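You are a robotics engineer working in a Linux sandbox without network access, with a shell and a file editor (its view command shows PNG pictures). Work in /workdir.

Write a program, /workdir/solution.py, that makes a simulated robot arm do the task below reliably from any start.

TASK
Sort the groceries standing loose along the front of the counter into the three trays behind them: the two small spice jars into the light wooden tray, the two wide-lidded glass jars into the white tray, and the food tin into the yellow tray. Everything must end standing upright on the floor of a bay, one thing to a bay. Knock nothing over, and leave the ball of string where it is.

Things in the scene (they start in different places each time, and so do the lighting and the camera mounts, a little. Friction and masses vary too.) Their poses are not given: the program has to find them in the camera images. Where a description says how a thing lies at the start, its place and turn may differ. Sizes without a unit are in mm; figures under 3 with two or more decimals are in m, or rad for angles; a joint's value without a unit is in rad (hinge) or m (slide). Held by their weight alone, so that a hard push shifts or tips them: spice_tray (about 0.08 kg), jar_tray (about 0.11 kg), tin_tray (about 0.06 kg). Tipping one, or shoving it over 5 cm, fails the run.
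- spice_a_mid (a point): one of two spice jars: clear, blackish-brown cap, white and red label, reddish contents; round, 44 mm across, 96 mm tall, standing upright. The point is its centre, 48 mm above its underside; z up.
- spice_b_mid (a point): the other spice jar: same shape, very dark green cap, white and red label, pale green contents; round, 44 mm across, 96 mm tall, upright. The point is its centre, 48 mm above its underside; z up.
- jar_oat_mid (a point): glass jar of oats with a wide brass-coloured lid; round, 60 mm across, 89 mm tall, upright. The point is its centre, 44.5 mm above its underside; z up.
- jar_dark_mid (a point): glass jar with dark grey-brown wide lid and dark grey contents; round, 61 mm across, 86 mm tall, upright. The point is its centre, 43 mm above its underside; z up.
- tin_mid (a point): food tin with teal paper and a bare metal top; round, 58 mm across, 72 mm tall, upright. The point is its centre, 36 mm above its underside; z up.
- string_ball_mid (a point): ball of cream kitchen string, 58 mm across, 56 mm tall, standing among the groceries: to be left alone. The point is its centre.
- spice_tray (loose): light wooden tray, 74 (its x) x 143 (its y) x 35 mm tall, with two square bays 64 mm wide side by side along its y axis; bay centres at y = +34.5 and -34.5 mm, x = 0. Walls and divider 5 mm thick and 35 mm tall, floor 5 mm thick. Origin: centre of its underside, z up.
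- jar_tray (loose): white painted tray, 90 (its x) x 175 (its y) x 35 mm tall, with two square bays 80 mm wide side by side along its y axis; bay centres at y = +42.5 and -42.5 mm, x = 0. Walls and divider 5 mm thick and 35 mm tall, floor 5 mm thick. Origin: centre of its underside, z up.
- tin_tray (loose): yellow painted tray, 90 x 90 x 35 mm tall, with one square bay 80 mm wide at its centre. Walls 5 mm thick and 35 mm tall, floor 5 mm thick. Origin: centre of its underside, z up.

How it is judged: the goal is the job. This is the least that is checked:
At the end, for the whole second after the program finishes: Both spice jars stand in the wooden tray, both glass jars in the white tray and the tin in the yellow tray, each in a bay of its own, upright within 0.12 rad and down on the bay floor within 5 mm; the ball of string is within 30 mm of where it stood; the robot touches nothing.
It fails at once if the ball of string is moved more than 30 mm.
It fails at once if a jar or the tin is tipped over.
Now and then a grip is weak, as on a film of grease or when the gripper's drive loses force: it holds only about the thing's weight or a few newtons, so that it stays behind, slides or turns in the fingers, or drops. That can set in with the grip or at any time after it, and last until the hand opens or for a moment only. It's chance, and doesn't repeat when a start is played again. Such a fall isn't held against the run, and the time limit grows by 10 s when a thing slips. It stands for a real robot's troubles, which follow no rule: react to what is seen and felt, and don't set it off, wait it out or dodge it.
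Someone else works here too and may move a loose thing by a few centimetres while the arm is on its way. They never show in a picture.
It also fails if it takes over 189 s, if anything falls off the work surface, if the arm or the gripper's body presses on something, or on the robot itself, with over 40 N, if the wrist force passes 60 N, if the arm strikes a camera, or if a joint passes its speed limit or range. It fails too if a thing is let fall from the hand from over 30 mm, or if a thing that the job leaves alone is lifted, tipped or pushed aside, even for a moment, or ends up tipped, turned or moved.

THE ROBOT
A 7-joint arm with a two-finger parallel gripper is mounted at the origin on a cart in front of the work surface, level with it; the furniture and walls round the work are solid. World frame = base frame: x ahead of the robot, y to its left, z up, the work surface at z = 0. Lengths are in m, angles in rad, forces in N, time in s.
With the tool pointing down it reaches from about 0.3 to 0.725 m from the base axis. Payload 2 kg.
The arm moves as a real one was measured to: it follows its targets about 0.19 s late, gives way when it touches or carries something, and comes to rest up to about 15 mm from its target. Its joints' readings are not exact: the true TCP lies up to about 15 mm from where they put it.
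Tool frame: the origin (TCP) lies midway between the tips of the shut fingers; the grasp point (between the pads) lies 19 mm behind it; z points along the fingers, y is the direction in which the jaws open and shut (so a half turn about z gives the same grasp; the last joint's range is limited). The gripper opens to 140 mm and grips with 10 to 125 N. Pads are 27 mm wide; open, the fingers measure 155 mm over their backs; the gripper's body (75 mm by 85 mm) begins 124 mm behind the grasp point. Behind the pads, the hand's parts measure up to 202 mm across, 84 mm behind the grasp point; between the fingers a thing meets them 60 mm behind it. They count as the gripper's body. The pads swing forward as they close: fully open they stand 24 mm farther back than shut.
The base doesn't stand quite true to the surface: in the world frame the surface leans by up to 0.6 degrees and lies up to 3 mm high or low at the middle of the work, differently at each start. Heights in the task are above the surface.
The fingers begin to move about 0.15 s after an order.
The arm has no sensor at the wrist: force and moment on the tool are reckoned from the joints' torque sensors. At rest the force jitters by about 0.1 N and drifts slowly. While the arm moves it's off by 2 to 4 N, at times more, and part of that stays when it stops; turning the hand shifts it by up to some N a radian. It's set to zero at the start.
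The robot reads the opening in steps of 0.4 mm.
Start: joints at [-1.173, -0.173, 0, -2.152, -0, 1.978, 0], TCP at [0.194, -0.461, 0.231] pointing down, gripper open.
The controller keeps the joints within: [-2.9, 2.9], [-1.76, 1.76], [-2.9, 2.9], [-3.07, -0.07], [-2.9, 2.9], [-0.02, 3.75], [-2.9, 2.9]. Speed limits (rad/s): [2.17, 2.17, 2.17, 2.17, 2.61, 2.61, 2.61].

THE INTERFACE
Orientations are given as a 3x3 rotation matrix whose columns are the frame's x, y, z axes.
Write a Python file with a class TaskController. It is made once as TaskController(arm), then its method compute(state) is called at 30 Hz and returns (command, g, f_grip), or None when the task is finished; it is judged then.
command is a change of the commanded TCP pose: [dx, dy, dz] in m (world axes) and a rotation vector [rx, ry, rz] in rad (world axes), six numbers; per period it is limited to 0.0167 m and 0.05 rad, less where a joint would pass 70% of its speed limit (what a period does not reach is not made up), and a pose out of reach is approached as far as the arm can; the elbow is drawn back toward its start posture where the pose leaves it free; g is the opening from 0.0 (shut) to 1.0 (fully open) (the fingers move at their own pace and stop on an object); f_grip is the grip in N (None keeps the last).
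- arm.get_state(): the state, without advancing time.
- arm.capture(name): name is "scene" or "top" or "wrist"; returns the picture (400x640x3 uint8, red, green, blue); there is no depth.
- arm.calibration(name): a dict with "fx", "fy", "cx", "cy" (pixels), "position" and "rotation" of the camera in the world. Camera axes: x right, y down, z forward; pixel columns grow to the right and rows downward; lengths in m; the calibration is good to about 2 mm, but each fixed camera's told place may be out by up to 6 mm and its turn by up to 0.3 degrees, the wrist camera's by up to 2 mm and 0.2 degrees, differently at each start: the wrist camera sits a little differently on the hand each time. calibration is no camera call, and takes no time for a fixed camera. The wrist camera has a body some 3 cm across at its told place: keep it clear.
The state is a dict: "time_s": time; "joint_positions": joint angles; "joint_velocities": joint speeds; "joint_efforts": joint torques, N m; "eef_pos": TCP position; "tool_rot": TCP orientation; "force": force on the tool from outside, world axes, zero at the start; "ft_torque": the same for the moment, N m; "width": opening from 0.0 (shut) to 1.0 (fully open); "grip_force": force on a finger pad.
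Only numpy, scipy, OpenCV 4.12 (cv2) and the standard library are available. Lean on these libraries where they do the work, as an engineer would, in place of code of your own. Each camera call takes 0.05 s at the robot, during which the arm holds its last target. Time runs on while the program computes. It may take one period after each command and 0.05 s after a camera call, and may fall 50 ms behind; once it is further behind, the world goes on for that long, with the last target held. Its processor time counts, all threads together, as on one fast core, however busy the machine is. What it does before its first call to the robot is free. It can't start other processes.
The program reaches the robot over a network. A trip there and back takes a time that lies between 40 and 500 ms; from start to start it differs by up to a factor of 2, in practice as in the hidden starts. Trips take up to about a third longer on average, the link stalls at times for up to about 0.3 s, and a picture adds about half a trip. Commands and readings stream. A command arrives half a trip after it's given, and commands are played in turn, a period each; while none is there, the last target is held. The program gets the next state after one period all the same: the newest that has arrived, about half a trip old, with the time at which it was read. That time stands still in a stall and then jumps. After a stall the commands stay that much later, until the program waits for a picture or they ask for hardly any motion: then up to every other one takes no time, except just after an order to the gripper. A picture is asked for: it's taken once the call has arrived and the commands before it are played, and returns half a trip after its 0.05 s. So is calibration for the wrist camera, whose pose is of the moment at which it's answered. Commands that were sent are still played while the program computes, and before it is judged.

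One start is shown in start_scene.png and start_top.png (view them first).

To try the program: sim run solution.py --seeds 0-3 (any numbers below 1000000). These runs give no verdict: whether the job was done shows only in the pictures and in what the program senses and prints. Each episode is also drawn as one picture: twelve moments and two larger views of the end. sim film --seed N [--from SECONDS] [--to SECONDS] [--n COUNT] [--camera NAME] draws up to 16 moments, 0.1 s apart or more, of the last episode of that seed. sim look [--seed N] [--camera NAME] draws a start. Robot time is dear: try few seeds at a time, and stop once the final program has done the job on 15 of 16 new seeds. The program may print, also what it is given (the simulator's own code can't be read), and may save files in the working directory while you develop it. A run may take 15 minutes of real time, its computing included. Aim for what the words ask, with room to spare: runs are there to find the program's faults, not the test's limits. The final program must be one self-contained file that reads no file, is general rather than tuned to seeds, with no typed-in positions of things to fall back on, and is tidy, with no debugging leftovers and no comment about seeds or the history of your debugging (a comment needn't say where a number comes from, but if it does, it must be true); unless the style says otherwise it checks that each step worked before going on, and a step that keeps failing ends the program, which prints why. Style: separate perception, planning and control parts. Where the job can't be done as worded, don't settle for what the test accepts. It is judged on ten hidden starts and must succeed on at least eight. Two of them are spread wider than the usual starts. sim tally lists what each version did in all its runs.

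View /workdir/start_scene.png

View /workdir/start_top.png

```bash
cd /workdir; ls -la; sim --help; sim run --help; sim look --help; sim film --help; nproc; python3 -c "import cv2,scipy;print(cv2.__version__,scipy.__version__)"
```

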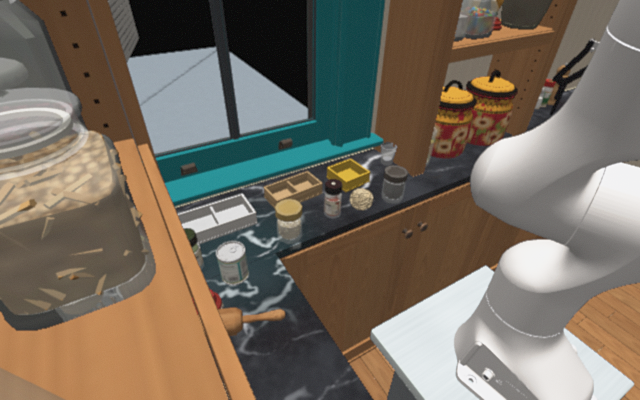

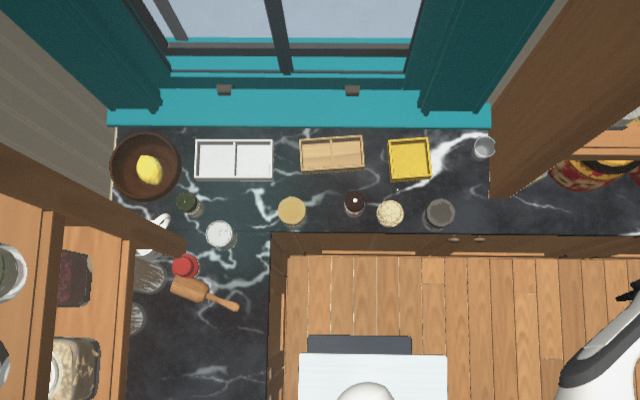

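```text
total 772
drwxr-xr-x  3 agent agent   4096 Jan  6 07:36 .
drwxr-xr-x 23 root  root    4096 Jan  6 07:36 ..
drwxr-xr-x  2 agent agent   4096 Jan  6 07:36 pics
-rw-r--r--  1 agent agent 390652 Jan  1  1970 start_scene.png
-rw-r--r--  1 agent agent 381167 Jan  1  1970 start_top.png
usage: sim [-h] {run,look,film,tally} ...

positional arguments:
  {run,look,film,tally}

options:
  -h, --help            show this help message and exit
usage: sim run [-h] [--seeds SEEDS] [--film] program

positional arguments:
  program

options:
  -h, --help     show this help message and exit
  --seeds SEEDS
  --film
usage: sim look [-h] [--seed SEED] [--camera CAMERA]

options:
  -h, --help       show this help message and exit
  --seed SEED
  --camera CAMERA
usage: sim film [-h] [--seed SEED] [--from START] [--to STOP] [--n N]
                [--camera CAMERA]

options:
  -h, --help       show this help message and exit
  --seed SEED
  --from START
  --to STOP
  --n N
  --camera CAMERA
4
4.12.0 1.16.1
```

```bash
cd /workdir; for s in 0 1 2 3 4 5; do sim look --seed $s --camera top; done; sim look --seed 0 --camera wrist; sim look --seed 0; ls pics; sim tally; python3 -c "import matplotlib, PIL"
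```

```text
picture: /workdir/pics/look_1.png
picture: /workdir/pics/look_2.png
picture: /workdir/pics/look_3.png
picture: /workdir/pics/look_4.png
picture: /workdir/pics/look_5.png
picture: /workdir/pics/look_6.png
picture: /workdir/pics/look_7.png
picture: /workdir/pics/look_8.png
look_1.png
look_2.png
look_3.png
look_4.png
look_5.png
look_6.png
look_7.png
look_8.png
no runs yet
Traceback (most recent call last):
  File "<string>", line 1, in <module>
    import matplotlib, PIL
ModuleNotFoundError: No module named 'matplotlib'
```

```bash
cd /workdir; python3 -c "
import cv2,numpy as np
I=[cv2.imread(f'pics/look_{i}.png') for i in range(1,9)]
print([i.shape for i in I])
cv2.imwrite('m.png',np.vstack([np.hstack(I[k:k+2]) for k in (0,2,4)]))"
```

View /workdir/m.png

View /workdir/pics/look_7.png

```text
[(400, 640, 3), (400, 640, 3), (400, 640, 3), (400, 640, 3), (400, 640, 3), (400, 640, 3), (400, 640, 3), (400, 640, 3)]
```

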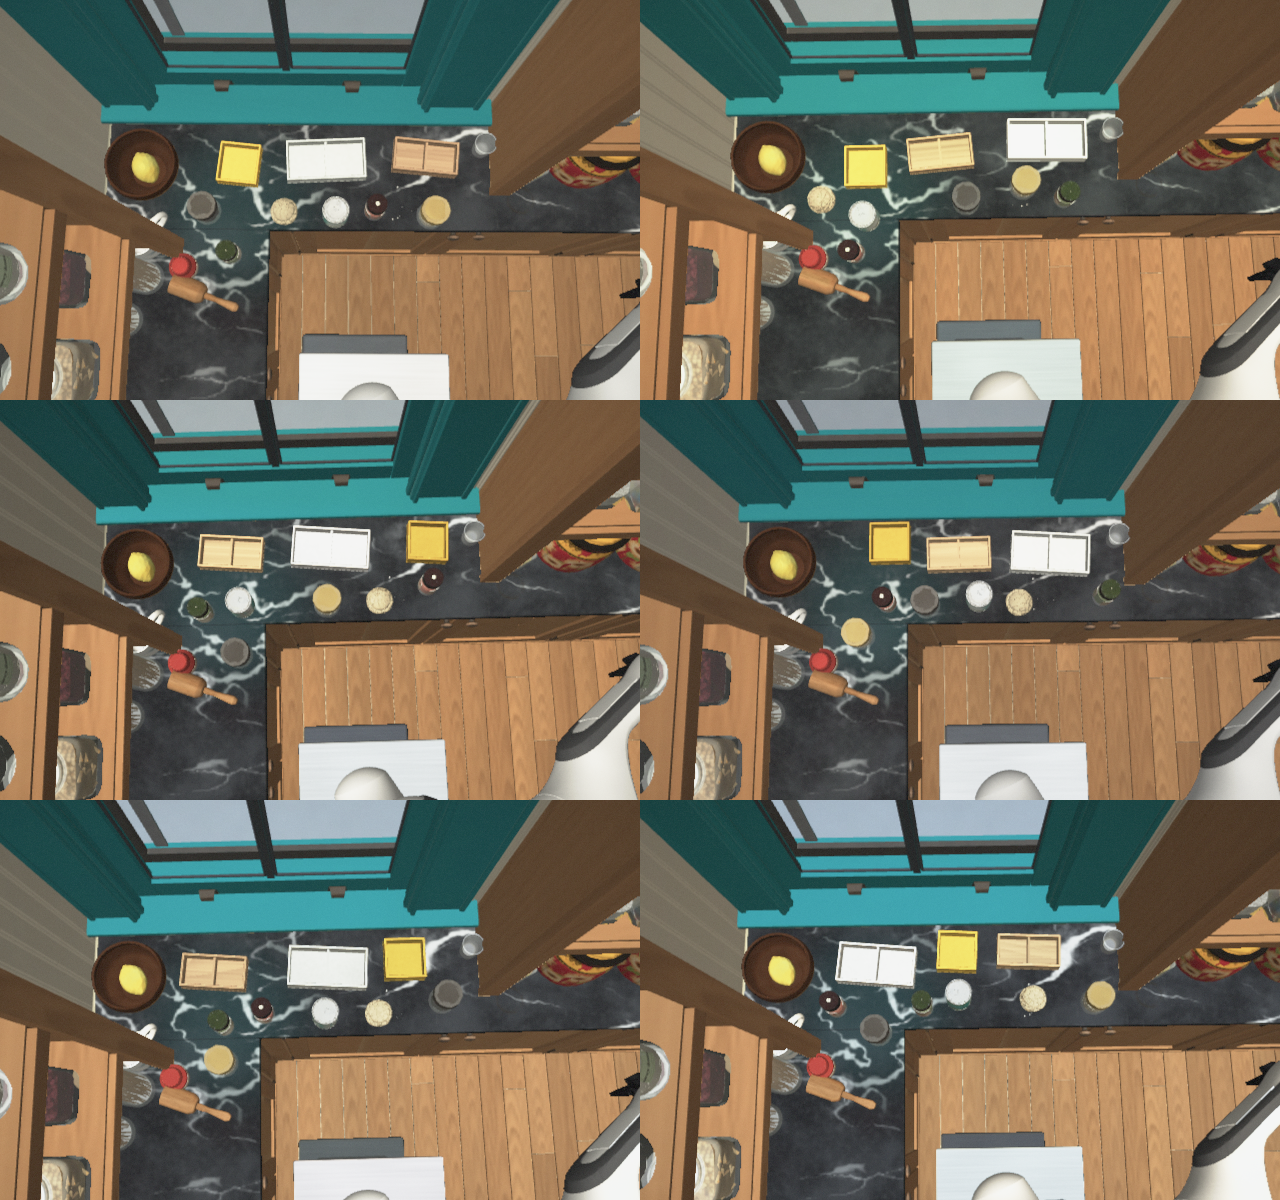

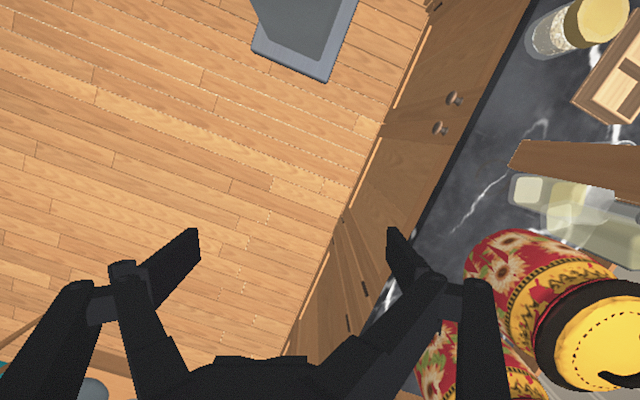

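```bash
cd /workdir; mkdir -p d; cat > probe.py <<'E'
import numpy as np, cv2, pickle, time
np.set_printoptions(precision=4,suppress=True)
class TaskController:
    def __init__(s,arm):
        s.arm=arm
        st=arm.get_state(); print(st)
        D={}
        for n in ("top","scene","wrist"):
            c=arm.calibration(n); print(n,c, arm.get_state()['time_s'])
            D[n]=(arm.capture(n),c); print(arm.get_state()['time_s'])
        c=D['wrist'][1];R=np.array(st['tool_rot'])
        print(R.T@(np.array(c['position'])-st['eef_pos']),R.T@np.array(c['rotation']))
        pickle.dump(D,open(f'/workdir/d/probe_{time.time():.2f}.pkl','wb'))
    def compute(s,state):
        return None
E
sim run probe.py --seeds 0; ls d
```

```text
seed 0: ran (1.92 s)
  peaks (forces smoothed over 0.04 s; joint_speed as a share of its limit): {'wrist_N': 0.06, 'joint_speed': 0.0}
  printed:
    {'time_s': 0.0, 'joint_positions': array([-1.173 , -0.1719,  0.    , -2.1516, -0.    ,  1.9782,  0.    ]), 'joint_velocities': array([-0.0033, -0.001 , -0.0025,  0.0003,  0.0017,  0.0046,  0.0004]), 'joint_efforts': array([ -0.0795, -25.5968,  -0.2552,  24.0416,   0.6554,   2.5973,
             0.0569]), 'eef_pos': array([ 0.1936, -0.4608,  0.2305]), 'tool_rot': array([[ 0.3874, -0.9219, -0.0006],
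           [-0.9219, -0.3874,  0.0013],
           [-0.0014,  0.    , -1.    ]]), 'force': array([0., 0., 0.]), 'ft_torque': array([-0.0023, -0.0015, -0.0035]), 'grip_force': 0.0, 'width': 0.9991142857142856}
    top {'fx': 615.8657908385678, 'fy': 615.8657908385678, 'cx': 324.69373887633134, 'cy': 200.99998279190396, 'position': array([0.2293, 0.1013, 1.3552]), 'rotation': array([[ 0.0026, -0.9828,  0.1849],
           [-1.    , -0.002 ,  0.0036],
           [-0.0032, -0.1849, -0.9828]])} 0.0
    0.1417
    scene {'fx': 355.52712107703746, 'fy': 355.52712107703746, 'cx': 319.4451620990277, 'cy': 197.37101573987948, 'position': array([-0.1399,  0.4332,  0.5764]), 'rotation': array([[-0.5437, -0.4945,  0.6782],
           [-0.8388,  0.3469, -0.4196],
           [-0.0277, -0.797 , -0.6033]])} 0.1417
    0.3167
    wrist {'fx': 284.5283858005725, 'fy': 284.5283858005725, 'cx': 318.9364337661898, 'cy': 199.9358916920879, 'position': array([ 0.1803, -0.3752,  0.4543]), 'rotation': array([[ 0.9222,  0.3747,  0.0953],
           [ 0.3867, -0.8935, -0.2285],
           [-0.0005,  0.2476, -0.9689]])} 0.4083
    0.5833
    [-0.0845 -0.0209 -0.2237] [[ 0.0008  0.9685  0.249 ]
     [-1.      0.0006  0.0006]
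     [ 0.0005 -0.249   0.9685]]
1 run
probe_1799221058.62.pkl
```

```bash
cd /workdir; cat > u.py <<'E'
import numpy as np, cv2, pickle, glob
np.set_printoptions(precision=4,suppress=True,linewidth=160)
def proj(c,P):
    q=(np.asarray(P)-c['position'])@c['rotation']
    return np.stack([c['fx']*q[...,0]/q[...,2]+c['cx'],c['fy']*q[...,1]/q[...,2]+c['cy']],-1)
def ray(c,uv):
    return c['rotation']@np.array([(uv[0]-c['cx'])/c['fx'],(uv[1]-c['cy'])/c['fy'],1])
def back(c,uv,z):
    d=ray(c,uv);return c['position']+d*(z-c['position'][2])/d[2]
def fk(q):
    a=[0,0,0,.0825,-.0825,0,.088];d=[.333,0,.316,0,.384,0,0];al=np.pi/2*np.array([0,-1,1,1,-1,1,1])
    T=np.eye(4);L=[]
    for i in range(7):
        ca,sa,ct,st=np.cos(al[i]),np.sin(al[i]),np.cos(q[i]),np.sin(q[i])
        T=T@np.array([[ct,-st,0,a[i]],[st*ca,ct*ca,-sa,-sa*d[i]],[st*sa,ct*sa,ca,ca*d[i]],[0,0,0,1]]);L.append(T)
    return L
E
python3 -c "
from u import *
D=pickle.load(open(glob.glob('d/probe*')[0],'rb'))
im,c=D['top']
X,Y=np.meshgrid(np.arange(.9,.1,-.00075),np.arange(.75,-.45,-.00075),indexing='ij')
uv=proj(c,np.stack([X,Y,0*X],-1)).astype('f4')
o=cv2.remap(im,uv[...,0],uv[...,1],cv2.INTER_CUBIC)[...,::-1].copy()
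for x in np.arange(.1,.9,.1):
  r=int((.9-x)/.00075);cv2.line(o,(0,r),(2000,r),(0,255,0),1);cv2.putText(o,'%.1f'%x,(0,r),0,.6,(0,255,255),2)
for y in np.arange(-.4,.75,.1):
  r=int((.75-y)/.00075);cv2.line(o,(r,0),(r,2000),(0,255,0),1);cv2.putText(o,'%.1f'%y,(r,20),0,.6,(0,255,255),2)
cv2.imwrite('m.png',o)
cv2.imwrite('m2.png',cv2.resize(D['scene'][0][...,::-1],None,fx=2.5,fy=2.5,interpolation=cv2.INTER_CUBIC))
L=fk([-1.173 , -0.1719,  0.    , -2.1516, -0.    ,  1.9782,  0.    ])
print(L[-1]); print([l[:3,3] for l in L])
"
```

View /workdir/m.png

View /workdir/m2.png

```text
[[ 0.3874 -0.9219 -0.0006  0.1938]
 [-0.9219 -0.3874  0.0014 -0.4613]
 [-0.0015  0.     -1.      0.5813]
 [ 0.      0.      0.      1.    ]]
[array([0.   , 0.   , 0.333]), array([0.   , 0.   , 0.333]), array([-0.0209,  0.0498,  0.6443]), array([ 0.0105, -0.0251,  0.6585]), array([ 0.1597, -0.3802,  0.5815]), array([ 0.1597, -0.3802,  0.5815]), array([ 0.1938, -0.4613,  0.5813])]
```

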